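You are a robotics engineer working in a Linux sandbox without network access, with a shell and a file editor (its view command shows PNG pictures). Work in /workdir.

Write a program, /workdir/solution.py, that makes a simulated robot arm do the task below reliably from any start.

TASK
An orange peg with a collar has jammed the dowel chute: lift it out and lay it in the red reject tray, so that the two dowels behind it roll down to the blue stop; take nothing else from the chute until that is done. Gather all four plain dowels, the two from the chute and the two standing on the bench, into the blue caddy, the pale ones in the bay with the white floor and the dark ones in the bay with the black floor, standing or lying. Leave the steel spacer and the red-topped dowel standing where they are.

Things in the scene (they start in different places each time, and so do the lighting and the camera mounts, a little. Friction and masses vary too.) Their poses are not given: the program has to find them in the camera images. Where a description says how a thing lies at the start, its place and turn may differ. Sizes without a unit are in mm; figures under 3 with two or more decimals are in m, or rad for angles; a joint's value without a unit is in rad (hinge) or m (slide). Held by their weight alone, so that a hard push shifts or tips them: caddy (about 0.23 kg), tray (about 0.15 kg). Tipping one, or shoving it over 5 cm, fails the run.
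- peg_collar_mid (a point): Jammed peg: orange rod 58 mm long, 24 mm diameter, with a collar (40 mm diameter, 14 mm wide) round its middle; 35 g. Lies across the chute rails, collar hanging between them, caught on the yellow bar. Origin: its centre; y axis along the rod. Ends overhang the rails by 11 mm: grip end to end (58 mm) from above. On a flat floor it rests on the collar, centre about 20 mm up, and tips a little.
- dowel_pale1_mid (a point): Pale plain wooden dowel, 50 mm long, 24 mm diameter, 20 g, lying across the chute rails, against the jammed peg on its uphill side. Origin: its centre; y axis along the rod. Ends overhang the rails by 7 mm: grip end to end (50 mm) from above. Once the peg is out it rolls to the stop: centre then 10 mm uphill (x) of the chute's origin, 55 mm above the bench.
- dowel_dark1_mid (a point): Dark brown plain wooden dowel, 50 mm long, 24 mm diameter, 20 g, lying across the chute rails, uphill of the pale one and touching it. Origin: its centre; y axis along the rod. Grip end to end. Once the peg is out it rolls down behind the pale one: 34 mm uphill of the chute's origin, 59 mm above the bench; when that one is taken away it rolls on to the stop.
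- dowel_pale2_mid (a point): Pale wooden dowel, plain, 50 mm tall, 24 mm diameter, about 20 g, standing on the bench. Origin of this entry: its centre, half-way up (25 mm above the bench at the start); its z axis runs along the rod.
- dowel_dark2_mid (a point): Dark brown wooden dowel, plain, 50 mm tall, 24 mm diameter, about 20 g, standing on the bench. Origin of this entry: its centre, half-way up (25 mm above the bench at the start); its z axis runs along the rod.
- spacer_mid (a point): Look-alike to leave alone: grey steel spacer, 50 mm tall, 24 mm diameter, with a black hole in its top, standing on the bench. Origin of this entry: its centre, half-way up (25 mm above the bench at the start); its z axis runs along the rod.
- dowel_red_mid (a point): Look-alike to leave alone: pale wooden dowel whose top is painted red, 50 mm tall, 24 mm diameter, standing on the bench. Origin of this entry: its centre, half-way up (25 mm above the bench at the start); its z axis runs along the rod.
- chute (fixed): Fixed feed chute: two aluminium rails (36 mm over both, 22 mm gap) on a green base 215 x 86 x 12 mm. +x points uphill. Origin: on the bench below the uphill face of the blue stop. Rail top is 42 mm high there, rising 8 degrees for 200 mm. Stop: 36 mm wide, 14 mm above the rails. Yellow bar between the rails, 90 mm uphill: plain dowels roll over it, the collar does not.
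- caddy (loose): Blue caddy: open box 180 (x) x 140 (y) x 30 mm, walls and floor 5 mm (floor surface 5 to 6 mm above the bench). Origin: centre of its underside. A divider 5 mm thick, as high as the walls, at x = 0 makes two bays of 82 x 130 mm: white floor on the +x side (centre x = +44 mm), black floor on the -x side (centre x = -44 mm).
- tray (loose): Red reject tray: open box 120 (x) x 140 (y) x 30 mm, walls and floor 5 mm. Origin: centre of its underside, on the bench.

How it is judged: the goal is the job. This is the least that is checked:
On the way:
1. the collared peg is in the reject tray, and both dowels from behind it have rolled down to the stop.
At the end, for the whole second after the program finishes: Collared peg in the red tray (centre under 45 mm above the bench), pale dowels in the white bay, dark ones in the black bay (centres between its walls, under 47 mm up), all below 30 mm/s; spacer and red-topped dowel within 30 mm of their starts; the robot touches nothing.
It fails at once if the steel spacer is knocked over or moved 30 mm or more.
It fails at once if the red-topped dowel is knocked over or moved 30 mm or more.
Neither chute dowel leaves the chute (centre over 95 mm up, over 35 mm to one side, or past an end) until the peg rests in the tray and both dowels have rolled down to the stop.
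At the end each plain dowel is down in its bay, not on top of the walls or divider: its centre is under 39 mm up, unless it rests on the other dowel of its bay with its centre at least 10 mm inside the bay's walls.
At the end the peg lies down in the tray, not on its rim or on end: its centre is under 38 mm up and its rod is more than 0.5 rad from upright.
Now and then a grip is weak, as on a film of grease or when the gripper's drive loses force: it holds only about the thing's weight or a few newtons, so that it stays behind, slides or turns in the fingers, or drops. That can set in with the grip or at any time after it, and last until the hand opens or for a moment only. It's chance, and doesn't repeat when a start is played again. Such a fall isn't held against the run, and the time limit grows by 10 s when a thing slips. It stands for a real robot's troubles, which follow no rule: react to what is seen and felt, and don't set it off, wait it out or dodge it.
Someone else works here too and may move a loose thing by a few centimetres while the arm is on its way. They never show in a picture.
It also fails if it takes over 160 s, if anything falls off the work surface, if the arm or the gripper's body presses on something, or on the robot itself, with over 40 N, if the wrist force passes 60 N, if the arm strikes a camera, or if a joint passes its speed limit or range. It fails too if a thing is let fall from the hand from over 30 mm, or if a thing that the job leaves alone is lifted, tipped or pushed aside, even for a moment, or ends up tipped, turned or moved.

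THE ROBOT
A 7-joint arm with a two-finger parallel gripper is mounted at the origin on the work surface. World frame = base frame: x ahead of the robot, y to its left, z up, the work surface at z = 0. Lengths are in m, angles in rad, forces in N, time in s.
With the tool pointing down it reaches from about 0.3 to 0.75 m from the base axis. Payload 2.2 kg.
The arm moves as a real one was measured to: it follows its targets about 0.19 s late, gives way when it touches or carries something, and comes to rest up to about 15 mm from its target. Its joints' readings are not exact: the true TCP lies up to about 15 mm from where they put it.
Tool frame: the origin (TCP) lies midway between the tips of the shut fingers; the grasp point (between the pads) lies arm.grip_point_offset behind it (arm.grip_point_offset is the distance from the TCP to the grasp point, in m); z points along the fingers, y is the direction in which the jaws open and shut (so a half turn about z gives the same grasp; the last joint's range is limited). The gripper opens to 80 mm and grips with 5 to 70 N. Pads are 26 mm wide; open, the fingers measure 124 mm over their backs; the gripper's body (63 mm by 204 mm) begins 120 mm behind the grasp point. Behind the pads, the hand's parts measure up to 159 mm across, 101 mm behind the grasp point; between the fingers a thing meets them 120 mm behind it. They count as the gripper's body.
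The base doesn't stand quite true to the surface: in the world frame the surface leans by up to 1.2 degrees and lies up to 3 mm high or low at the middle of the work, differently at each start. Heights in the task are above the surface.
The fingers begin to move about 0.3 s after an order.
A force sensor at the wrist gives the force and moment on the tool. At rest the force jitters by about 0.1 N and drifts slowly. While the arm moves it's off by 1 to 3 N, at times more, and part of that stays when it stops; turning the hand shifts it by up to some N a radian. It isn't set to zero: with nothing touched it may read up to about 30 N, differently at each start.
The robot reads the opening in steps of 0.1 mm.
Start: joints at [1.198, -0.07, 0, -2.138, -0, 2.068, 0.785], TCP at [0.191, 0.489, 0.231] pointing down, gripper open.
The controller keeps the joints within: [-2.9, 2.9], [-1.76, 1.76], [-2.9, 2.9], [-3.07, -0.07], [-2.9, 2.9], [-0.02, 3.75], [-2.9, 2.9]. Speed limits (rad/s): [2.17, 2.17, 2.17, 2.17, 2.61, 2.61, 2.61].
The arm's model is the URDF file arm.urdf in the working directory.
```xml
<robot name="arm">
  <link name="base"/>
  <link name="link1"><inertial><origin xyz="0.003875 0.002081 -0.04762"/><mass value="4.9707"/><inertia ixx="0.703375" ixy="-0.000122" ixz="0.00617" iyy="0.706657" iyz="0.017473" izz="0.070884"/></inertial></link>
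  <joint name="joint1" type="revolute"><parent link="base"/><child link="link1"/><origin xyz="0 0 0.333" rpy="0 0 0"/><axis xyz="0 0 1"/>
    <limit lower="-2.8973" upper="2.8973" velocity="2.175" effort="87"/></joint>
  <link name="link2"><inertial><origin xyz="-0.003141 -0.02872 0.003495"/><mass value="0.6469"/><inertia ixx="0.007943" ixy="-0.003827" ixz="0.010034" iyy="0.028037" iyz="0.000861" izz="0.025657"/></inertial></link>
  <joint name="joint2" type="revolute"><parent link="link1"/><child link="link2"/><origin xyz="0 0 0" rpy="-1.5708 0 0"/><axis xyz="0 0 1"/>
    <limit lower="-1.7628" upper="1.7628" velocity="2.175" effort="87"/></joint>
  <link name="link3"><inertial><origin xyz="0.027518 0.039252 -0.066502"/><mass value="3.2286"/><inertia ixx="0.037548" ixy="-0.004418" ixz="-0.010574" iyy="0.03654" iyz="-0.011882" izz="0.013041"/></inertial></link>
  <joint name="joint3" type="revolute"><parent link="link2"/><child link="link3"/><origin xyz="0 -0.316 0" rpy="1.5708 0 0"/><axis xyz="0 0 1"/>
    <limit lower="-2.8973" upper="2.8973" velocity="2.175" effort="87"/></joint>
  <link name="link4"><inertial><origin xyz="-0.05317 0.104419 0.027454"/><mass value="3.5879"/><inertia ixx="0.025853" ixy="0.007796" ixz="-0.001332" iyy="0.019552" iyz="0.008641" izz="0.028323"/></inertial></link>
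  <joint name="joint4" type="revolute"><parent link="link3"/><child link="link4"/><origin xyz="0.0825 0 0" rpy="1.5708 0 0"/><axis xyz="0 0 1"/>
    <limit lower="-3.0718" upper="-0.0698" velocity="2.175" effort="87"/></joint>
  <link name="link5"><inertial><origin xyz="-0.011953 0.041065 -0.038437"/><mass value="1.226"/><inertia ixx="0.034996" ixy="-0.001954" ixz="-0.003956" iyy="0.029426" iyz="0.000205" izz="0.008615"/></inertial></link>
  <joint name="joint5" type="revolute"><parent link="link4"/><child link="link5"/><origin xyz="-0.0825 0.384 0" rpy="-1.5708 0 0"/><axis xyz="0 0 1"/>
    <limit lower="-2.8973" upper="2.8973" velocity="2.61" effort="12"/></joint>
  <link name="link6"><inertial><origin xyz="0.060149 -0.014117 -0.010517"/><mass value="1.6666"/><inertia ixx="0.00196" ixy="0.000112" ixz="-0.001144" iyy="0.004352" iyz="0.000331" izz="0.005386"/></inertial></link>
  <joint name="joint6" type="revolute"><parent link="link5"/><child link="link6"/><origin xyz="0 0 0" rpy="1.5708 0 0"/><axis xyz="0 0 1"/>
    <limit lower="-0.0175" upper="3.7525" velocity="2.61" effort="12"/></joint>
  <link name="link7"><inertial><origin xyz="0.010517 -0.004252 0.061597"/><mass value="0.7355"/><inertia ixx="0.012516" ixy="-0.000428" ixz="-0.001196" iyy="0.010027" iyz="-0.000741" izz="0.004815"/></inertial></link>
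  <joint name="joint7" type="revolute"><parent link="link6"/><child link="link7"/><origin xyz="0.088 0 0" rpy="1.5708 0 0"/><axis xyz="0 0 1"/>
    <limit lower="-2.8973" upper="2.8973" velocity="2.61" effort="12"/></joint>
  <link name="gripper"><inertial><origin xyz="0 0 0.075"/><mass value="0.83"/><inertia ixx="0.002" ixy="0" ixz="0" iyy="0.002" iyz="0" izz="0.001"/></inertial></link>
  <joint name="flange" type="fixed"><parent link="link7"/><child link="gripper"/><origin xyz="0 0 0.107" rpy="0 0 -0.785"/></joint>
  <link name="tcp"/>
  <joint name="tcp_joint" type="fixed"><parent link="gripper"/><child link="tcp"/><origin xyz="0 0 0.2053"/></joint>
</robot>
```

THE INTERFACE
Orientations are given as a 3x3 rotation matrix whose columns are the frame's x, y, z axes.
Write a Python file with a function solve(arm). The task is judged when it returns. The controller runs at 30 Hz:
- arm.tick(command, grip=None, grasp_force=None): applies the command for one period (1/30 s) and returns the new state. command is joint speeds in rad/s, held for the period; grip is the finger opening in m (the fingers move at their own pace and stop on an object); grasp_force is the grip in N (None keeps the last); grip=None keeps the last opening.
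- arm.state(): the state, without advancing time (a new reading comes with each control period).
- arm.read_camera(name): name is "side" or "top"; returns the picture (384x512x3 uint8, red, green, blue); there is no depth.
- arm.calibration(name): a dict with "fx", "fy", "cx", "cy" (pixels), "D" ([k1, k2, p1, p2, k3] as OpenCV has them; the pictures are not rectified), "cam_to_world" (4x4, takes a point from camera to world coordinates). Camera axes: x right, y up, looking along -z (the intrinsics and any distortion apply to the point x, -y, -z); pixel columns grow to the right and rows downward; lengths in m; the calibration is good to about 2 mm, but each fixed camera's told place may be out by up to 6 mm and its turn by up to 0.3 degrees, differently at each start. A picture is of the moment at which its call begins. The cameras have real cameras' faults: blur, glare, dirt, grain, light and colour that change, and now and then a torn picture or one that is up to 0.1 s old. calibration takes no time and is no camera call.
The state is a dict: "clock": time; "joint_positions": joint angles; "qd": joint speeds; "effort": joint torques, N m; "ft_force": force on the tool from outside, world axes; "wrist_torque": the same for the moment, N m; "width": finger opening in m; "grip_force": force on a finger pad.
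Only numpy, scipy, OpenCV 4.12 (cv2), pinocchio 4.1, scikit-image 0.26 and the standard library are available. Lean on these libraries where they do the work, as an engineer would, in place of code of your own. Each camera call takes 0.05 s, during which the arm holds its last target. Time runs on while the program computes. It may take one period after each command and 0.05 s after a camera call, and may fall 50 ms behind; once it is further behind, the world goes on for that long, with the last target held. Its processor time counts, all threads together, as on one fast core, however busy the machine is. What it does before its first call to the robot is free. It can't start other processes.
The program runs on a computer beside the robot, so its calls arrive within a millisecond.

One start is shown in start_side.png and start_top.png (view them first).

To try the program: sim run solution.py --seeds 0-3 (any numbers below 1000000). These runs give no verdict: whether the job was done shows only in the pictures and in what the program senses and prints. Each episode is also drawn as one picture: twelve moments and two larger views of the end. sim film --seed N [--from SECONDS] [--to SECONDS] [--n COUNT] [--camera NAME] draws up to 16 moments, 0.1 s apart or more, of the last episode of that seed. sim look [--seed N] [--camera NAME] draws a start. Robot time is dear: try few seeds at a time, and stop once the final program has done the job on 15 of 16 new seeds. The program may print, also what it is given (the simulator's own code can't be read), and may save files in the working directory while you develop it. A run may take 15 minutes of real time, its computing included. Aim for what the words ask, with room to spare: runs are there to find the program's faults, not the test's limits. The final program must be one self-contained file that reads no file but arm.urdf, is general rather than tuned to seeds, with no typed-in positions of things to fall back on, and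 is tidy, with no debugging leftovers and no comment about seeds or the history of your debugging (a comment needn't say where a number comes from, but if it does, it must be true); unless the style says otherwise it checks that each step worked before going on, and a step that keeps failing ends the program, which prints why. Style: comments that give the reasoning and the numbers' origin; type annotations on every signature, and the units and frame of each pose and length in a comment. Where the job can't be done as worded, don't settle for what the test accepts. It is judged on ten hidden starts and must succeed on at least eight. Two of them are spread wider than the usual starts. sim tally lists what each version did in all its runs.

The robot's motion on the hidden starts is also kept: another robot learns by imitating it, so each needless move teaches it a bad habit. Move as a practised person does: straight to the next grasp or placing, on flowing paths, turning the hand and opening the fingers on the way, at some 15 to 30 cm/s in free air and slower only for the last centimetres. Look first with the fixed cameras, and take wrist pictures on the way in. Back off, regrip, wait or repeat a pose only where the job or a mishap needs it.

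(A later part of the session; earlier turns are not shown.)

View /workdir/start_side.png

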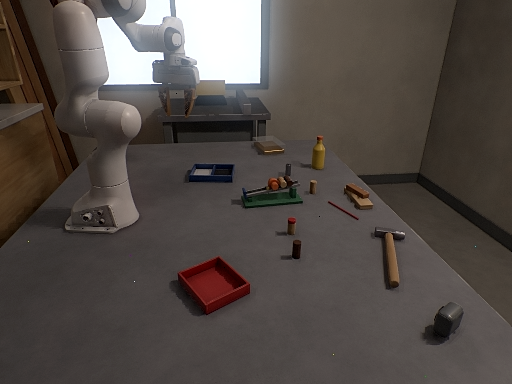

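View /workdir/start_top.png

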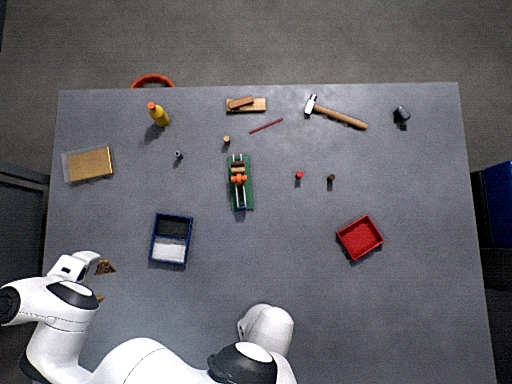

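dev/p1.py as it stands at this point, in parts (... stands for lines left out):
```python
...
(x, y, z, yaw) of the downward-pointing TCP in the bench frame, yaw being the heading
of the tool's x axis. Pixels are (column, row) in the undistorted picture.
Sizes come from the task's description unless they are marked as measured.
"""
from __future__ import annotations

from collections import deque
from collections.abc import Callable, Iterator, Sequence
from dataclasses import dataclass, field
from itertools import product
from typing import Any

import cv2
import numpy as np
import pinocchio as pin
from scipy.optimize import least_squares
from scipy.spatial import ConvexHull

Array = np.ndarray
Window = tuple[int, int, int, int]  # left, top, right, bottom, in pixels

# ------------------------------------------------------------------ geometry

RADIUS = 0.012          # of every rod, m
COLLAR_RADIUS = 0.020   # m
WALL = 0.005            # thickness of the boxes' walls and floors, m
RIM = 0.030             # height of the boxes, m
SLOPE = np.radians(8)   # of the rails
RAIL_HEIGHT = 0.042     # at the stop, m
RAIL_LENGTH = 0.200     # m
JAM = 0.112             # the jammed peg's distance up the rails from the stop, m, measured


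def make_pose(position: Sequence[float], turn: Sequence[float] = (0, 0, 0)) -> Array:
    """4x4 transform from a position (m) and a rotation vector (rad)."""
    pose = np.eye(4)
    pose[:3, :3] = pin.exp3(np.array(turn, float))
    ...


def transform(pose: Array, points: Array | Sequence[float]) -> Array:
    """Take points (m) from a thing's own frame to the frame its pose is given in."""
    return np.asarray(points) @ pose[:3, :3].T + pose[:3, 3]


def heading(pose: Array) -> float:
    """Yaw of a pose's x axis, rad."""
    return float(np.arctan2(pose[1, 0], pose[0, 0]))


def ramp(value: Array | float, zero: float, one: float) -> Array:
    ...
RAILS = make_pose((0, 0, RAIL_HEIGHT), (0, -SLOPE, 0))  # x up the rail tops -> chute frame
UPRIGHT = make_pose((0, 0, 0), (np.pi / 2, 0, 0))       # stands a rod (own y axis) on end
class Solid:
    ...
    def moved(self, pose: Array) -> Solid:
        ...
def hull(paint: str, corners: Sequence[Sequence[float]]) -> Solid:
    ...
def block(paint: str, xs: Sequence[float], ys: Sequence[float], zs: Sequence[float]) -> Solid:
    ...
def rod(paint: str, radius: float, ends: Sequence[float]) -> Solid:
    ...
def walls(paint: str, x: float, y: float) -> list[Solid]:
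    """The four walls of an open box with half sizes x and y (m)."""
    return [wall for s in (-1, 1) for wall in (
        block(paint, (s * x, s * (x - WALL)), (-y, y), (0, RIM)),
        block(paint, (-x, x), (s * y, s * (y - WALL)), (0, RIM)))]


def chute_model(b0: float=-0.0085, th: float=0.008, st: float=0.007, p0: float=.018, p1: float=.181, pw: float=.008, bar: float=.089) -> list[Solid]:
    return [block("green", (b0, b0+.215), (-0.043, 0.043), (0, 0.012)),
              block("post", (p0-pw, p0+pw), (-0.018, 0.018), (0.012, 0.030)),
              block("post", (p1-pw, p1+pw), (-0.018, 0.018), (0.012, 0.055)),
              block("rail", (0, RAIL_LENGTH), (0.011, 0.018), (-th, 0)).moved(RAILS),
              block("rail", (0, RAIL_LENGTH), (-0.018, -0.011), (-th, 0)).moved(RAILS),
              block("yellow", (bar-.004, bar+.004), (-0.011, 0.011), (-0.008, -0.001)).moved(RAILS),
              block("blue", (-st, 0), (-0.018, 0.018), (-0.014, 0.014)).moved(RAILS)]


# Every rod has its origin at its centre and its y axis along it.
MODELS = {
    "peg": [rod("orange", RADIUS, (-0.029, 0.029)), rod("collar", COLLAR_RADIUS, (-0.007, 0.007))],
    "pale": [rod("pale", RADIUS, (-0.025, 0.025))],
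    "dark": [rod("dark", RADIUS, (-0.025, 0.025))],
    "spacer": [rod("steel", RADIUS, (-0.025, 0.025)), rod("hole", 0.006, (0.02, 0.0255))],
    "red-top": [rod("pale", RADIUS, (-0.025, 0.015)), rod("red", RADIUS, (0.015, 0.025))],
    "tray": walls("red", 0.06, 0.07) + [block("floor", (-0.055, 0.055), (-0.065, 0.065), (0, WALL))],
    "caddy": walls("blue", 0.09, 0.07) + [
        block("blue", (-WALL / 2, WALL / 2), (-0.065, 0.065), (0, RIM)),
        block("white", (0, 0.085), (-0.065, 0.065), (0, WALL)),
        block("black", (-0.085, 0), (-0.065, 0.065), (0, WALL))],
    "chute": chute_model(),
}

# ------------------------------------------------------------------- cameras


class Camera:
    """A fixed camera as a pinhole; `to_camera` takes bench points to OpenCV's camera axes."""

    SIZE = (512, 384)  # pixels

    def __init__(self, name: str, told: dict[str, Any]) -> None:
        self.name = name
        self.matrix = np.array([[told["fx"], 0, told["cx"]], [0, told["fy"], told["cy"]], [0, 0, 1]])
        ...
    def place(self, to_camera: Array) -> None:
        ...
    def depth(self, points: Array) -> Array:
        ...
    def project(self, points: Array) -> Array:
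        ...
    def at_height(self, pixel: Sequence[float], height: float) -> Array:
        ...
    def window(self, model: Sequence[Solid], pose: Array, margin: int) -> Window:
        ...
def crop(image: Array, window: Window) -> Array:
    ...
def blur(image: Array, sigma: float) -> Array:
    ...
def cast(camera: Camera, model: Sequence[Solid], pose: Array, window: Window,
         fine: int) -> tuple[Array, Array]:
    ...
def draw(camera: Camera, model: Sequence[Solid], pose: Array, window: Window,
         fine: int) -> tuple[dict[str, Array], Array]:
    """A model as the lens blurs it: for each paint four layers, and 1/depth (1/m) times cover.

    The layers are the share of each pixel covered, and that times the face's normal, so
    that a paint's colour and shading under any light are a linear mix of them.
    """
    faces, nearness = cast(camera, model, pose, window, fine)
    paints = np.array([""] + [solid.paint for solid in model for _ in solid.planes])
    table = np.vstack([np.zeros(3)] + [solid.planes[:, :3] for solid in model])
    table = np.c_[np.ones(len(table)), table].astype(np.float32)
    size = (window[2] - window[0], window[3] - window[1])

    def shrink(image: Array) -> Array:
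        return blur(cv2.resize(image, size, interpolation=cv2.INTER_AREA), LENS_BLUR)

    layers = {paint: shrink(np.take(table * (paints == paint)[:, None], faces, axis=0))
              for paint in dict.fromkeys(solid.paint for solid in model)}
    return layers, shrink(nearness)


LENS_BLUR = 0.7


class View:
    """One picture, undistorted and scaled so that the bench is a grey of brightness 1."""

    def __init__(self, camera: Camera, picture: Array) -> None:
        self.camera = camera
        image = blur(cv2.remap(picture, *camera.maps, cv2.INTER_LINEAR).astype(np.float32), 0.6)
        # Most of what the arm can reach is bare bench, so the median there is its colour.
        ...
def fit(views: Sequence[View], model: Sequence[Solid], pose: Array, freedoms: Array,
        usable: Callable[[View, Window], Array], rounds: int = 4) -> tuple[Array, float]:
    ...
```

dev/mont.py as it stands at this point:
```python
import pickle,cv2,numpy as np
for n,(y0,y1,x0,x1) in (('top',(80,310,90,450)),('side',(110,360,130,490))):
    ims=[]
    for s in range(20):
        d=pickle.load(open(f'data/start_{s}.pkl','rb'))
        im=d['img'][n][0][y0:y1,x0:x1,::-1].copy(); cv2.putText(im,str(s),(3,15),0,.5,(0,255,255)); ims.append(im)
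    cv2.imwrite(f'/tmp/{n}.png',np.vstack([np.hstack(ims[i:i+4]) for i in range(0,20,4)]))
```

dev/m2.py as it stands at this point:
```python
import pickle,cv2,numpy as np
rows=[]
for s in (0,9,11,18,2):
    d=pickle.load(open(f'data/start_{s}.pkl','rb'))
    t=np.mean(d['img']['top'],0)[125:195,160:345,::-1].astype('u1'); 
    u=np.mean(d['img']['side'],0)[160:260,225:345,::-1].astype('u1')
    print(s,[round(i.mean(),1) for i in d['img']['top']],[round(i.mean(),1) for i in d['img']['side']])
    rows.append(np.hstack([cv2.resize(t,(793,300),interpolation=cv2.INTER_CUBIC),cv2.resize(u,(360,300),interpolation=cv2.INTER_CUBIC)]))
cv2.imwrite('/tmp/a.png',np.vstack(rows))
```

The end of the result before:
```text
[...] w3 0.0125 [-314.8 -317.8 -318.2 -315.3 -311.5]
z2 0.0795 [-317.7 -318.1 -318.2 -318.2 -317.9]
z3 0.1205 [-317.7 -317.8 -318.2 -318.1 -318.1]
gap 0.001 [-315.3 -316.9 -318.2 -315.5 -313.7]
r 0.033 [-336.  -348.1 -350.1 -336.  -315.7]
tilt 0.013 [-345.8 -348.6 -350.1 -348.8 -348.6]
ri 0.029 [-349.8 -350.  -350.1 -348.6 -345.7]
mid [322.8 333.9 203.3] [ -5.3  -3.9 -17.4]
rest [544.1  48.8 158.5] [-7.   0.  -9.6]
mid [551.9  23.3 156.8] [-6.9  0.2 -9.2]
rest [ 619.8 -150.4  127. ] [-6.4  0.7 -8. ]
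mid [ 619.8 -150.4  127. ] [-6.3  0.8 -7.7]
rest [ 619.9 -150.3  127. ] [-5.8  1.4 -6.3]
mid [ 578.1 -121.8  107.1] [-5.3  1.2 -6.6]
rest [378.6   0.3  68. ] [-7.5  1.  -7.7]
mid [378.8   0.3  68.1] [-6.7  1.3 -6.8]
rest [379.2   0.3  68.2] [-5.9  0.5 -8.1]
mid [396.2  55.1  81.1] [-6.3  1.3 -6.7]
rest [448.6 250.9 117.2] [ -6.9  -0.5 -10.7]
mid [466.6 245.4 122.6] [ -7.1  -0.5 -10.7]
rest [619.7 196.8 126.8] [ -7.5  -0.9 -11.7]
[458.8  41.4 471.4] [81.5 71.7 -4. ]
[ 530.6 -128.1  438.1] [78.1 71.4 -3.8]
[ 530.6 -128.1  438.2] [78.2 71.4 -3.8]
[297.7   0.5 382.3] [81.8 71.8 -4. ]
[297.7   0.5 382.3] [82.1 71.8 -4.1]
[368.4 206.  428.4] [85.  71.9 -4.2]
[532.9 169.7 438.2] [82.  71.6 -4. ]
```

```bash
cd /workdir; python3 - <<'E'
s=open('dev/p1.py').read()
s=s[:s.index('LENS_BLUR = 0.7')]
s=s[:s.index('def chute_model')]+s[s.index('# Every rod has its origin'):]
s=s.replace('JAM = 0.112 ','JAM = 0.1065')
s=s.replace('''    "chute": chute_model(),
}
''','''    # The base's offset, the posts and the parts' thicknesses are measured from pictures.
    "chute": [
        block("green", (-0.008, 0.207), (-0.043, 0.043), (0, CHUTE_BASE)),
        block("post", (0.007, 0.023), (-0.018, 0.018), (CHUTE_BASE, 0.030)),
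        block("post", (0.171, 0.187), (-0.018, 0.018), (CHUTE_BASE, 0.055)),
        block("rail", (0, RAIL_LENGTH), (0.011, 0.018), (-0.009, 0)).moved(RAILS),
        block("rail", (0, RAIL_LENGTH), (-0.018, -0.011), (-0.009, 0)).moved(RAILS),
        block("bar", (0.082, 0.090), (-0.011, 0.011), (-0.008, -0.001)).moved(RAILS),
        block("stop", (-0.006, 0), (-0.018, 0.018), (-0.014, 0.014)).moved(RAILS)],
}

# The dark cap on the wrist shows to the top camera when the arm hides the fingers.
# Its size and its pose in the URDF's link6 frame are measured from pictures.
CAP = [rod("cap rim", 0.033, (-0.0005, 0)), rod("cap", 0.029, (0, 0.0002))]
CAP_MOUNT = make_pose((0.083, 0.071, 0), (0, 0, -0.26))
HAND_BODY = block("body", (-0.034, 0.034), (-0.104, 0.104), (-0.135, -0.22))  # tool frame, a little over size
PAD = 0.0125  # half a finger's width, m, measured
# A finger's thickness (second row) against the distance from its tip, m, measured.
FINGER_TAPER = ((0, 0.038, 0.080, 0.120), (0.0015, 0.0215, 0.036, 0.039))
FINGER = hull("finger", [(x, y, -back) for back, thick in zip(*FINGER_TAPER)
                         for x in (-PAD, PAD) for y in (0.001, thick)])


def fingers(width: float) -> list[Solid]:
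    """Both fingers in the tool frame at an opening (m)."""
    return [FINGER.moved(make_pose((0, width / 2, 0))),
            FINGER.moved(make_pose((0, -width / 2, 0), (0, 0, np.pi)))]

''')
s=s.replace("SLOPE = np","CHUTE_BASE = 0.012      # height of the green base, m\nSLOPE = np")
s=s.replace("------- cameras\n","------- cameras\n\nLENS_BLUR = 0.7  # sigma of a View's blur, pixels, measured\nREACH = (0.26, 0.79)  # from the base axis, m: the stated reach with some allowance\n")
s=s.replace("from collections.abc import Callable, Iterator, Sequence\nfrom dataclasses import dataclass, field\n","from collections.abc import Callable, Sequence\nfrom dataclasses import dataclass\nfrom functools import cache\n").replace("from itertools import product","from itertools import combinations, product").replace("import ConvexHull\n","import ConvexHull\n")
s=s.replace('''def heading(''','''def nudged(pose: Array, shift: Sequence[float], turn: Sequence[float] = (0, 0, 0)) -> Array:
    """A pose shifted (m) and turned (rotation vector, rad) about its origin, in bench axes."""
    result = make_pose(pose[:3, 3] + shift, turn)
    result[:3, :3] = result[:3, :3] @ pose[:3, :3]
    return result


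def distance(a: Array, b: Array) -> float:
    """Between the origins of two poses, m."""
    return float(np.linalg.norm(a[:3, 3] - b[:3, 3]))


def heading(''')
s=s.replace('''# ------------------------------------------------------------------ geometry''','''
class JobFailed(Exception):
    """A step keeps failing; the message says which."""


# ------------------------------------------------------------------ geometry''')
open('dev/a.py','w').write(s)
E
cat > dev/b.py <<'E'
# How each paint looks once the bench is grey. Hue (degrees), saturation and brightness
# against the surroundings each have a soft band (begins, full, full, ends); the bands are
# set wide round values measured in pictures, as glare washes the colours out.
ANY = (-2, -1, 998, 999)
LOOKS = {
    "green": ((85, 110, 175, 195), (0.05, 0.16, 2, 3), ANY),
    "blue": ((185, 200, 250, 280), (0.10, 0.30, 2, 3), ANY),
    "red": ((-40, -22, 6, 13), (0.08, 0.30, 2, 3), (0.15, 0.45, 8, 9)),
    "orange": ((6, 12, 30, 55), (0.40, 0.62, 2, 3), (0.35, 0.60, 8, 9)),
    "pale": ((14, 23, 50, 70), (0.08, 0.26, 0.68, 0.9), (0.45, 0.72, 8, 9)),
    "dark": ((-20, 2, 28, 48), (0.09, 0.24, 2, 3), (-2, -1, 0.55, 0.85)),
    "steel": ((-99, -98, 998, 999), (-2, -1, 0.2, 0.4), (-2, -1, 0.65, 0.92)),
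    "finger": ((8, 18, 45, 60), (0.12, 0.35, 2, 3), ANY),
    "cap": ((-99, -98, 998, 999), (-2, -1, 0.3, 0.5), (-2, -1, 0.5, 1.5)),
}
LOOKS |= {"floor": LOOKS["red"], "collar": LOOKS["orange"], "cap rim": LOOKS["cap"], "hole": LOOKS["steel"]}


class View:
    """One picture, undistorted and scaled so that the bench is a grey of brightness 1."""

    BENCH = np.mgrid[0.3:0.75:16j, -0.5:0.5:24j, 0:1].reshape(3, -1).T  # points in reach, bench frame, m

    def __init__(self, camera: Camera, picture: Array, past_arm: Array, past_fingers: Array) -> None:
        """`past_arm` and `past_fingers` are 0 where those parts of the robot show, else 1."""
        self.camera, self.past_arm, self.past_robot = camera, past_arm, past_arm * past_fingers
        image = blur(cv2.remap(picture, *camera.maps, cv2.INTER_LINEAR).astype(np.float32), 0.6)
        # Most of what the arm can reach is bare bench, so the median there is its colour.
        columns, rows = np.clip(camera.project(self.BENCH), 0, np.subtract(camera.SIZE, 1)).astype(int).T
        bench = np.median(image[rows, columns][past_arm[rows, columns] > 0], axis=0)
        self.image = cv2.transform(image, np.diag(1 / np.maximum(bench, 1)))
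        # Shadows and glare are wider than a rod, so a wide median gives the local light.
        small = cv2.medianBlur(cv2.convertScaleAbs(self.image[::4, ::4, 1], alpha=100), 9)
        self.light = cv2.resize(np.clip(small.astype(np.float32) / 100, 0.65, 1.3), camera.SIZE)

    def evidence(self, paint: str, window: Window) -> Array:
        """How much each pixel of a window looks like a paint, from 0 to 1."""
        hue, saturation, value = cv2.split(cv2.cvtColor(crop(self.image, window), cv2.COLOR_RGB2HSV))
        channels = (np.where(hue > 300, hue - 360, hue), saturation, value / (crop(self.light, window) + 1e-6))
        return np.prod([ramp(channel, a, b) * ramp(channel, d, c)
                        for channel, (a, b, c, d) in zip(channels, LOOKS[paint])], axis=0)


Masked = tuple[View, Array]  # a view, and which of its pixels may be used (1) or not (0)

# Ways in which a fit may move a model: rows of (shift in m, turn in rad) in bench axes,
# each as long as a large step in that direction.
FREE = np.diag([0.01, 0.01, 0.01, 0.1, 0.1, 0.1])
SLIDE, SLIDE_AND_TURN = FREE[[0, 1]], FREE[[0, 1, 5]]


def grid(half: float, step: float) -> Array:
    """Level shifts (m) that fill a square."""
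    ticks = np.arange(-round(half / step), round(half / step) + 1) * step
    return np.stack(np.meshgrid(ticks, ticks, 0), -1).reshape(-1, 3)


def blobs(views: Sequence[Masked], paint: str, size: float, height: float, count: int) -> list[Array]:
    """Bench points (m) in reach, at `height`, where a view shows a blob of a paint about `size` across."""
    found: list[Array] = []
    for view, mask in views:
        camera = view.camera
        evidence = cv2.pyrDown(view.evidence(paint, (0, 0, *camera.SIZE)) * mask)
        sigma = 0.2 * size * camera.matrix[0, 0] / camera.depth(View.BENCH).mean()
        response = blur(evidence, sigma) - blur(evidence, 2 * sigma)
        rows, columns = np.nonzero((response == cv2.dilate(response, np.ones((5, 5)))) & (response > 0.02))
        points = (camera.at_height((2 * columns[i], 2 * rows[i]), height)
                  for i in np.argsort(-response[rows, columns]))
        in_reach = [p for p in points if REACH[0] < np.hypot(*p[:2]) < REACH[1] + 0.02 and p[0] > 0]
        found += [p for p in in_reach[:count] if all(np.linalg.norm(p - q) > size / 2 for q in found)]
    return found


@dataclass
class Match:
    """A model's best pose. `score` and `seen` (the unhidden share) add up to 1 for each view."""

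    pose: Array
    score: float
    seen: float

    @property
    def quality(self) -> float:
        return self.score / max(self.seen, 0.7)


def search(views: Sequence[Masked], model: Sequence[Solid], poses: Sequence[Array], shifts: Array) -> Match:
    """Try each pose at each shift (bench axes, m) for the model's paints inside its outline, not round it."""
    best = Match(poses[0], -np.inf, 0)
    paints = np.array([""] + [solid.paint for solid in model for _ in solid.planes])
    for pose in poses:
        total = np.zeros((len(shifts), 2))
        for view, mask in views:
            camera = view.camera
            moves = camera.project(pose[:3, 3] + shifts) - camera.project(pose[:3, 3])
            span = int(np.abs(moves).max()) + 2
            wide = camera.window(model, pose, 3 + span)
            faces, _ = cast(camera, model, pose, camera.window(model, pose, 3), 2)
            covers = {paint: cv2.resize((paints == paint).astype(np.float32)[faces], None, fx=0.5, fy=0.5)
                      for paint in sorted(LOOKS.keys() & set(paints))}
            cover = sum(covers.values())
            ring = cv2.dilate(cover, np.ones((7, 7))) - cv2.dilate(cover, np.ones((3, 3)))
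            usable = crop(mask, wide)
            score = sum(cv2.matchTemplate(view.evidence(paint, wide) * usable,
                                          part - ring * (part.sum() / ring.sum()), cv2.TM_CCORR)
                        for paint, part in covers.items())
            maps = np.dstack([score, cv2.matchTemplate(usable, cover, cv2.TM_CCORR)]) / cover.sum()
            total += cv2.remap(maps, (moves + span).astype(np.float32)[None], None, cv2.INTER_LINEAR)[0]
        i = total[:, 0].argmax()
        if total[i, 0] > best.score:
            best = Match(nudged(pose, shifts[i]), *total[i])
    return best


def fit(views: Sequence[Masked], model: Sequence[Solid], pose: Array, freedoms: Array, rounds: int) -> Array:
    """Refine a pose to a fraction of a pixel by Gauss-Newton steps on picture minus drawing.

    The colours are fitted anew in each round, so the result doesn't hang on the light.
    """
    for _ in range(rounds):
        normal, pull = np.eye(len(freedoms)), np.zeros(len(freedoms))
        for view, mask in views:
            camera = view.camera
            window = camera.window(model, pose, 5)
            image, usable = crop(view.image, window), crop(mask, window)
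            layers, nearness = draw(camera, model, pose, window, 3)
            basis = np.dstack(list(layers.values()))
            cover = basis[..., ::4].sum(2)
            used = (cover >= 0.03) & (usable > 0)
            if used.sum() < 20:
                continue
            # What lies behind the outline, shadows included, is filled in from just outside it.
            outside = (cover < 0.03) * (usable + 0.01)
            behind = (blur(image * outside[..., None], 1.5) + 1e-4) / (blur(outside, 1.5)[..., None] + 1e-4)
            behind *= (1 - cover)[..., None]
            known = basis[used].astype(float)
            ridge = np.diag(np.tile([1e-3, 0.5, 0.5, 0.5], len(layers)))  # keeps the shading modest
            colours = np.linalg.solve(known.T @ known + ridge, known.T @ (image - behind)[used])
            drawn = basis @ colours.astype(np.float32) + behind
            error = (image - drawn)[used]

            pixels = np.argwhere(used)[:, ::-1] + window[:2]
            rays = np.c_[pixels, np.ones(len(pixels))] @ camera.to_ray.T
            points = camera.eye + rays * (cover[used] / nearness[used])[:, None]
            motion = freedoms[:, None, :3] + np.cross(freedoms[:, None, 3:], points - pose[:3, 3])
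            flow = (camera.project(points + 0.01 * motion) - pixels) / 0.01
            down, across = np.gradient(drawn, axis=(0, 1))
            slopes = -(flow[..., :1] * across[used] + flow[..., 1:] * down[used])
            square = (error ** 2).sum(1)
            trust = 1 / (square + 3 * np.median(square) + 0.003)  # Cauchy weights, against glints
            weighted = (slopes * trust[:, None]).reshape(len(freedoms), -1)
            normal += weighted @ slopes.reshape(len(freedoms), -1).T
            pull += weighted @ error.ravel()
        step = np.linalg.solve(normal, pull)
        pose = nudged(pose, *np.split(step @ freedoms, 2))
        if np.abs(step).max() < 0.01:
            break
    return pose


def register(top: Camera, side: Camera, pairs: Sequence[tuple[Array, Array]]) -> Array:
    """Correct both cameras so that they agree, and place them in the bench frame.

    Each pair is one point (m) of known height as the top and the side camera put it.
    Returns the shift (m) and turn (rad) that take the base frame to the bench frame.
    """
    pixels = [(top.project(a), side.project(b), a[2]) for a, b in pairs]
    told = [top.to_camera, side.to_camera]
    middle = make_pose(np.mean([a for a, _ in pairs], axis=0))
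    # Each camera's place and turn, then the bench's height and lean: about half the stated bounds.
    spread = np.array(2 * ([0.003] * 3 + [0.0025] * 3) + [0.0017, 0.009, 0.009])

    def apply(scaled: Array) -> Array:
        errors = scaled * spread
        to_base = nudged(middle, (0, 0, errors[12]), (*errors[13:], 0)) @ np.linalg.inv(middle)
        for camera, pose, error in zip((top, side), told, errors[:12].reshape(2, 2, 3)):
            camera.place(make_pose(*error) @ pose @ to_base)
        return np.linalg.inv(to_base)

    def residuals(scaled: Array) -> Array:
        apply(scaled)
        gaps = np.ravel([side.project(top.at_height(a, z)) - b for a, b, z in pixels]) / 0.25  # a fit's scatter, pixels
        return np.r_[2 * np.arcsinh(gaps / 2), scaled]  # arcsinh: one bad fit mustn't sway the rest

    to_bench = apply(least_squares(residuals, np.zeros(len(spread)), method="lm", ftol=1e-3).x)
    return np.r_[to_bench[:3, 3], pin.log3(to_bench[:3, :3])]


# --------------------------------------------------------------------- scene

FIXTURES = ("chute", "tray", "caddy")
GOOD_MATCH = 0.35  # least Match.quality that is believed
# The floor on which each kind belongs, as (low x, low y), (high x, high y) in its box's frame, m.
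FLOORS = {"peg": np.array([(-0.055, -0.065), (0.055, 0.065)]),
          "pale": np.array([(0.003, -0.065), (0.085, 0.065)]),
          "dark": np.array([(-0.085, -0.065), (-0.003, 0.065)])}


@cache
def skin(kind: str) -> Array:
    """Points about 5 mm apart on a model's surface, in its own frame (m)."""
    parts = []
    for solid in MODELS[kind]:
        ticks = [np.linspace(a, b, int((b - a) / 0.006) + 2)
                 for a, b in zip(solid.corners.min(0), solid.corners.max(0))]
        points = np.stack(np.meshgrid(*ticks), -1).reshape(-1, 3)
        outside = (points @ solid.planes[:, :3].T + solid.planes[:, 3]).max(1)
        parts += [points[(outside < 0.001) & (outside > -0.003)], solid.corners]
    return np.vstack(parts)


@dataclass(eq=False)
class Thing:
    """Something on the bench, and where it was last seen or put."""

    kind: str
    pose: Array

    @property
    def model(self) -> list[Solid]:
        return MODELS[self.kind]

    @property
    def position(self) -> Array:
        """Bench frame, m."""
        return self.pose[:3, 3]

    @property
    def points(self) -> Array:
        """Its surface in the bench frame, m."""
        return transform(self.pose, skin(self.kind))

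    @property
    def standing(self) -> bool:
        return bool(abs(self.pose[2, 1]) > 0.8)

    def local(self, points: Array) -> Array:
        """Bench points in its own frame, m."""
        return transform(np.linalg.inv(self.pose), points)


class Scene:
    """Where everything is, kept up to date from the pictures."""

    def __init__(self, top: View, side: View) -> None:
        """Survey the bench from a pair of pictures in which the arm hides nothing."""
        self.things: list[Thing] = []
        views = [(view, view.past_robot) for view in (top, side)]
        # The jam fixes where the chute's three rods lie, so they are fitted as part of it.
        queue = {kind: RAILS @ make_pose((JAM + behind, 0, RADIUS)) for kind, behind in (
            ("peg", 0), ("pale", COLLAR_RADIUS + RADIUS), ("dark", COLLAR_RADIUS + 3 * RADIUS))}
        loaded = MODELS["chute"] + [solid.moved(queue[kind]) for kind in queue for solid in MODELS[kind]]
        models = (loaded, MODELS["tray"], MODELS["caddy"])
        pairs, poses = [], []
        for kind, model, paint in zip(FIXTURES, models, ("green", "red", "blue")):
            centre = np.mean([solid.corners.mean(0) for solid in model], axis=0)
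            each = self._find_fixture(views, kind, model, paint, centre)
            pairs.append((transform(each[0], centre), transform(each[1], centre)))
            poses.append(each[0])
        pixels = [top.camera.project(point) for point, _ in pairs]
        self.lean = register(top.camera, side.camera, pairs)
        for kind, model, pose, pixel, (point, _) in zip(FIXTURES, models, poses, pixels, pairs):
            pose = nudged(pose, top.camera.at_height(pixel, point[2]) - point)
            self.things.append(Thing(kind, fit(views, model, pose, SLIDE_AND_TURN, 2)))
        self.chute, self.tray, self.caddy = self.things

        self.peg, *self.queued = [Thing(kind, self.chute.pose @ pose) for kind, pose in queue.items()]
        self.things += [self.peg, *self.queued]
        pale, dark, *self.bystanders = self._find_standing([top, side])
        self.things += [pale, dark, *self.bystanders]
        self.pieces = [self.peg, *self.queued, pale, dark]

    @staticmethod
    def _find_fixture(views: Sequence[Masked], kind: str, model: Sequence[Solid], paint: str,
                      centre: Array) -> list[Array]:
        """A fixture's pose as each view has it; `centre` is its middle in its own frame (m)."""
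        def turned(pose: Array, yaws: Sequence[float]) -> list[Array]:
            return [pose @ make_pose(centre, (0, 0, yaw)) @ make_pose(-centre) for yaw in yaws]

        # The main paint's outline is the same after a half turn, which is settled afterwards.
        outline = [solid for solid in model if LOOKS.get(solid.paint) == LOOKS[paint]]
        guesses = [search([view], outline, turned(make_pose(point - centre), np.radians(range(0, 180, 12))),
                          grid(0.048, 0.003)).pose
                   for view in views for point in blobs([view], paint, 0.14, centre[2], 1)]
        poses = [pose for guess in guesses for pose in turned(guess, (0, np.pi))]
        if not poses or (match := search(views, model, poses, grid(0.03, 0.002))).score < 0.15:
            raise JobFailed(f"the {kind} is not to be seen")
        pose = match.pose
        if kind == "caddy":
            top = views[0][0]
            white, black = (cv2.getRectSubPix(top.image, (9, 9), tuple(pixel)).mean() for pixel in
                            top.camera.project(transform(pose, [(0.044, 0, WALL), (-0.044, 0, WALL)])))
            pose = turned(pose, [0 if white > black else np.pi])[0]
        return [fit([view], model, search([view], model, turned(pose, (-0.08, 0, 0.08)), grid(0.024, 0.002)).pose,
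                    SLIDE_AND_TURN, 8) for view in views]

    def _find_standing(self, views: Sequence[View]) -> list[Thing]:
        """The four standing rods, named together so that no two claim the same one."""
        masked = self.masked(views, None)
        kinds = ("pale", "dark", "red-top", "spacer")
        options = []
        for kind, paint, height in zip(kinds, ("pale", "dark", "red", "steel"), (0.03, 0.03, 0.047, 0.025)):
            matches = [search(masked, MODELS[kind], [make_pose((*point[:2], 0.025)) @ UPRIGHT], grid(0.02, 0.002))
                       for point in blobs(masked, paint, 2 * RADIUS, height, 6 if kind == "spacer" else 3)]
            options.append(sorted(matches, key=lambda match: -match.score)[:5])
        for choice in sorted(product(*options), key=lambda choice: -sum(match.score for match in choice)):
            if all(distance(a.pose, b.pose) > 3 * RADIUS for a, b in combinations(choice, 2)):
                if min(choice[0].score, choice[1].score) < 0.15:
                    break
                return [Thing(kind, fit(masked, MODELS[kind], match.pose, SLIDE, 4))
                        for kind, match in zip(kinds, choice)]
        raise JobFailed("the four standing rods can't be told apart")

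    def masked(self, views: Sequence[View], subject: Thing | None, above: float = -1,
               with_fingers: bool = False) -> list[Masked]:
        """Blank the robot, all rods but the subject, and the fixtures' parts higher than `above` (m)."""
        result = []
        for view in views:
            camera = view.camera
            hidden = np.zeros(view.past_arm.shape, np.uint8)
            for thing in self.things:
                left, top, right, bottom = window = np.clip(
                    camera.window(thing.model, thing.pose, 0), 0, camera.SIZE * 2)
                if thing is subject or left == right or top == bottom:
                    continue
                faces, nearness = cast(camera, thing.model, thing.pose, window, 1)
                hides = faces > 0
                if thing.kind in FIXTURES:
                    rows, columns = np.ogrid[top:bottom, left:right]
                    a, b, c = camera.to_ray[2]
                    hides &= a * columns + b * rows + c > (above - camera.eye[2]) * nearness
                hidden[top:bottom, left:right] |= hides
            clear = view.past_arm if with_fingers else view.past_robot
            result.append((view, clear * (1 - cv2.dilate(hidden, None))))
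        return result

    def box_for(self, piece: Thing) -> Thing:
        return self.tray if piece.kind == "peg" else self.caddy

    def is_home(self, piece: Thing) -> bool:
        """Whether a piece is down on the floor where it belongs."""
        centre = self.box_for(piece).local(piece.position)
        low, high = FLOORS[piece.kind]
        return bool(np.all((low < centre[:2]) & (centre[:2] < high)) and centre[2] < 0.038
                    and not (piece.kind == "peg" and piece.standing))

    def up_the_rails(self, thing: Thing) -> float | None:
        """How far from the stop a rod lies on the rails (m), or None if it isn't on them."""
        x, y, z = transform(np.linalg.inv(RAILS), self.chute.local(thing.position))
        return float(x) if 0 < x < RAIL_LENGTH and abs(y) < 0.02 and 0 < z < 0.04 else None

    def floor_at(self, point: Array) -> float:
        """Height (m) of the level surface under a bench point."""
        for thing, height in ((self.tray, WALL), (self.caddy, WALL), (self.chute, CHUTE_BASE)):
            outline, local = skin(thing.kind)[:, :2], thing.local(point)[:2]
            if np.all((outline.min(0) < local) & (local < outline.max(0))):
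                return height
        return 0.0

    def _search_rails(self, views: Sequence[View], piece: Thing, lengthwise: bool = False) -> Match:
        """Look for a rod across the rails, or lying along them, 7 mm down in their gap."""
        rails = self.chute.pose @ RAILS
        lie = make_pose((0.1, 0, RADIUS - 0.007), (0, 0, np.pi / 2)) if lengthwise else make_pose((0.1, 0, RADIUS))
        masked = self.masked(views, piece, above=1)
        match = search(masked, piece.model, [rails @ lie], np.outer(np.arange(-0.088, 0.09, 0.001), rails[:3, 0]))
        match.pose = fit(masked, piece.model, match.pose, 0.01 * np.r_[rails[:3, 0], 0, 0, 0][None], 3)
        return match

    def follow(self, views: Sequence[View], thing: Thing) -> Array | None:
        """A thing's pose if it shows within a few centimetres of where it was."""
        if self.up_the_rails(thing) is not None:
            match = self._search_rails(views, thing, abs(thing.pose[:3, 1] @ self.chute.pose[:3, 0]) > 0.7)
            return match.pose if match.quality > GOOD_MATCH else None
        is_box = thing.kind in FIXTURES
        masked = self.masked(views, thing, above=-1 if is_box else thing.position[2])
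        yaws = [0] if is_box or thing.standing else [-0.5, 0, 0.5]
        match = search(masked, thing.model, [nudged(thing.pose, (0, 0, 0), (0, 0, yaw)) for yaw in yaws],
                       grid(0.072, 0.003))
        if match.seen < 0.65:
            return None
        if is_box and (distance(match.pose, thing.pose) > 0.008 or match.quality < GOOD_MATCH):
            turns = [nudged(match.pose, (0, 0, 0), (0, 0, yaw)) for yaw in np.linspace(-0.36, 0.36, 7)]
            match = search(masked, thing.model, turns, grid(0.024, 0.002))
        if match.quality < GOOD_MATCH:
            return None
        return fit(masked, thing.model, match.pose, SLIDE if thing.standing else SLIDE_AND_TURN, 4)

    def find(self, views: Sequence[View], piece: Thing) -> list[Match]:
        """Every place in reach where a piece seems to be, however it lies, the likeliest first."""
        matches = [self._search_rails(views, piece, lengthwise) for lengthwise in (False, True)]
        masked = self.masked(views, piece, above=0.02)
        _, half_length, radius = skin(piece.kind).max(0)
        for point in blobs(masked, piece.model[0].paint, 0.03, 0.02, 3):
            floor = self.floor_at(point)
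            poses = [make_pose((*point[:2], floor + radius), (0, 0, yaw)) for yaw in np.arange(8) * np.pi / 8]
            poses.append(make_pose((*point[:2], floor + half_length)) @ UPRIGHT)
            match = search(masked, piece.model, poses, grid(0.024, 0.002))
            freedoms = SLIDE if Thing(piece.kind, match.pose).standing else SLIDE_AND_TURN
            match.pose = fit(masked, piece.model, match.pose, freedoms, 6)
            matches.append(match)
        return sorted((match for match in matches if match.quality > GOOD_MATCH), key=lambda match: -match.score)

    def move(self, thing: Thing, pose: Array) -> None:
        """Note a thing's new pose; a box takes its contents along."""
        for piece in self.pieces:
            if self.box_for(piece) is thing and self.is_home(piece):
                piece.pose = pose @ np.linalg.inv(thing.pose) @ piece.pose
        thing.pose = pose


E
cat dev/a.py dev/b.py > solution.py
cat > dev/s1.py <<'E'
import sys;sys.path.insert(0,'.')
import solution as S,pickle,time,numpy as np,cv2
from solution import *
cv2.setNumThreads(0)
np.set_printoptions(precision=1,suppress=True,linewidth=200)
one=np.ones((384,512),'f4');out=[]
a,b=int(sys.argv[1]),int(sys.argv[2])
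for s in range(a,b):
    d=pickle.load(open(f'data/start_{s}.pkl','rb'))
    V=[View(Camera(n,d['cal'][n]),np.median(d['img'][n],0).astype('u1'),one,one) for n in('top','side')]
    t=time.time()
    try: sc=Scene(*V)
    except JobFailed as e: print(s,e);continue
    print('%2d %.2fs'%(s,time.time()-t),end=' ')
    for th in sc.things[1:3]+sc.things[6:]:
        print(th.kind[:3],end=' ')
        for v in V:
            m=search(sc.masked([v],th),th.model,[th.pose],grid(.002,.002));p=sc.follow([v],th)
            print('%.2f/%s'%(m.quality,' -' if p is None else '%2.0f'%(distance(p,th.pose)*1e3)),end=' ')
    print()
    row=[]
    for v,w in zip(V,((110,110,410,280),(150,150,400,320))):
        im=cv2.resize(np.clip(crop(v.image,w)[...,::-1]*140,0,255).astype('u1'),None,fx=1,fy=1)
        for th in sc.things:
            u=(v.camera.project(th.position if th.kind!='caddy' else transform(th.pose,(.044,0,0)))-w[:2]).round().astype(int)
            if th in sc.things[6:]: cv2.circle(im,tuple(u),10,dict(pale=(0,255,255),dark=(0,0,0),spacer=(255,200,0)).get(th.kind,(0,0,255)))
            else: cv2.circle(im,tuple(u),1,(0,255,0),-1)
        row.append(im)
    out.append(np.hstack(row))
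while len(out)%3:out.append(out[0]*0)
cv2.imwrite('/tmp/a.png',np.vstack([np.hstack(out[i:i+3]) for i in range(0,len(out),3)]))
E
OPENBLAS_NUM_THREADS=1 python3 dev/s1.py 0 20
```

View /tmp/a.png

```text
 0 0.70s tra 0.92/ 0 0.98/ 2 cad 0.86/ 0 0.87/ 0 pal 0.94/ 0 0.65/ 1 dar 0.00/ - 0.78/ 1 red 0.84/ 1 0.59/ 1 spa 0.68/ 1 0.92/ 2 
 1 0.62s tra 0.94/ 0 0.97/ 1 cad 0.78/ 0 0.91/ 0 pal 0.86/ 2 0.86/ 2 dar 0.35/ - 0.77/ 2 red 0.87/ 1 0.89/ 1 spa 0.40/ 5 0.64/ 6 
 2 0.63s tra 0.95/ 0 0.93/ 1 cad 0.87/ 0 0.81/ 0 pal 0.92/ 1 0.41/ 1 dar 0.56/ 0 0.46/ - red 0.70/ 0 0.00/ - spa 0.49/18 0.77/ 6 
 3 0.69s tra 0.86/ 1 0.94/ 1 cad 0.86/ 0 0.71/ 0 pal 0.77/ 1 0.26/ - dar 0.69/ 0 0.70/ 2 red 0.67/ 1 0.44/ - spa 0.71/14 0.57/12 
 4 0.69s tra 0.91/ 1 0.91/ 1 cad 0.89/ 0 0.77/ 0 pal 0.73/ 0 0.26/ - dar 0.79/ 1 0.73/ 1 red 0.86/ 0 0.33/ - spa 0.41/26 0.76/ 1 
 5 0.64s tra 0.99/ 1 0.98/ 0 cad 0.71/ 0 0.85/ 3 pal 0.92/ 0 0.41/ 1 dar 0.66/ 2 0.75/ 0 red 0.74/ 0 -0.00/ - spa 0.51/ 0 0.49/46 
 6 0.67s tra 0.95/ 0 0.98/ 0 cad 0.90/ 0 0.84/ 1 pal 0.97/ 0 0.68/ 0 dar 0.61/ 1 0.72/ 2 red 0.78/ 0 0.86/ 2 spa 0.51/ 2 0.64/ 2 
 7 0.61s tra 0.92/ 0 0.97/ 1 cad 0.89/ 0 0.87/ 0 pal 0.66/ 0 0.70/ 2 dar 0.59/ 0 0.54/ - red 0.71/ 1 0.59/ 1 spa 0.51/81 0.76/ 0 
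 8 0.65s tra 0.92/ 0 0.98/ 0 cad 0.86/ 0 0.95/ 0 pal 0.99/ 0 0.12/ - dar 0.75/ 0 0.77/ 0 red 0.78/ 0 0.90/ 1 spa 0.38/38 0.73/ 2 
 9 0.63s tra 0.99/ 0 0.95/ 0 cad 0.62/ 0 0.89/ 0 pal 0.27/ - 0.80/ 0 dar 0.47/ 3 0.74/ 0 red 0.78/ 1 0.77/ 0 spa 0.41/ 2 0.83/ 0 
10 0.61s tra 0.96/ 1 0.95/ 2 cad 0.91/ 0 0.70/ 0 pal 0.70/ 1 0.79/ 1 dar 0.71/ 0 0.15/ - red 0.87/ 1 0.80/ 1 spa 0.53/ 6 0.88/ 2 
11 0.58s tra 0.59/ 1 0.81/ 8 cad 0.70/ 0 0.92/ 1 pal 0.01/ - 0.95/ 0 dar 0.03/ - 0.68/ 1 red 0.27/ - 0.87/ 1 spa 0.64/ 1 -0.07/ - 
12 0.59s tra 0.94/ 1 0.99/ 2 cad 0.89/ 0 0.95/ 0 pal 0.57/ 0 0.00/ - dar 0.67/ 1 0.74/ 0 red 0.59/ 1 0.83/ 1 spa 0.61/ 3 0.00/ - 
13 0.62s tra 0.89/ 1 0.96/ 2 cad 0.79/ 0 0.52/ 0 pal 0.84/ 0 0.13/ - dar 0.76/ 0 0.70/ 0 red 0.82/ 0 0.49/ 0 spa 0.67/ 2 0.81/23 
14 0.62s tra 0.99/ 0 0.98/ 0 cad 0.80/ 0 0.91/ 2 pal 0.14/ - 0.70/ 0 dar 0.58/ 0 0.63/ - red 0.75/ 0 0.35/ - spa 0.30/22 0.87/ 1 
15 0.62s tra 0.95/ 0 0.98/ 0 cad 0.89/ 0 0.92/ 2 pal 0.54/ 3 0.80/ 1 dar 0.63/ 2 0.83/ 2 red 0.76/ 0 0.36/ - spa 0.68/51 0.00/ - 
16 0.61s tra 0.96/ 0 0.99/ 1 cad 0.92/ 0 0.94/ 0 pal 0.74/ 1 0.94/ 1 dar 0.86/ 0 0.46/ - red 0.83/ 0 0.47/ - spa 0.45/68 0.90/ 1 
17 0.62s tra 0.90/ 0 0.97/ 0 cad 0.87/ 0 0.83/ 1 pal 0.97/ 1 0.66/ 2 dar 0.71/ 0 0.55/ - red 0.76/ 1 0.62/ 0 spa 0.73/ 1 0.83/ 1 
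18 0.62s tra 0.99/ 0 0.98/ 0 cad 0.73/ 0 0.89/ 1 pal 0.36/ 5 0.81/ 5 dar 0.27/ - 0.48/ 3 red 0.78/ 0 0.72/ 8 spa 0.38/ 1 0.67/ 3 
19 0.62s tra 0.94/ 1 0.97/ 0 cad 0.83/ 0 0.92/ 0 pal 0.75/ 0 0.93/ 4 dar 0.83/ 0 0.83/ 0 red 0.82/ 1 0.91/ 4 spa 0.55/ 2 0.89/ 0
```

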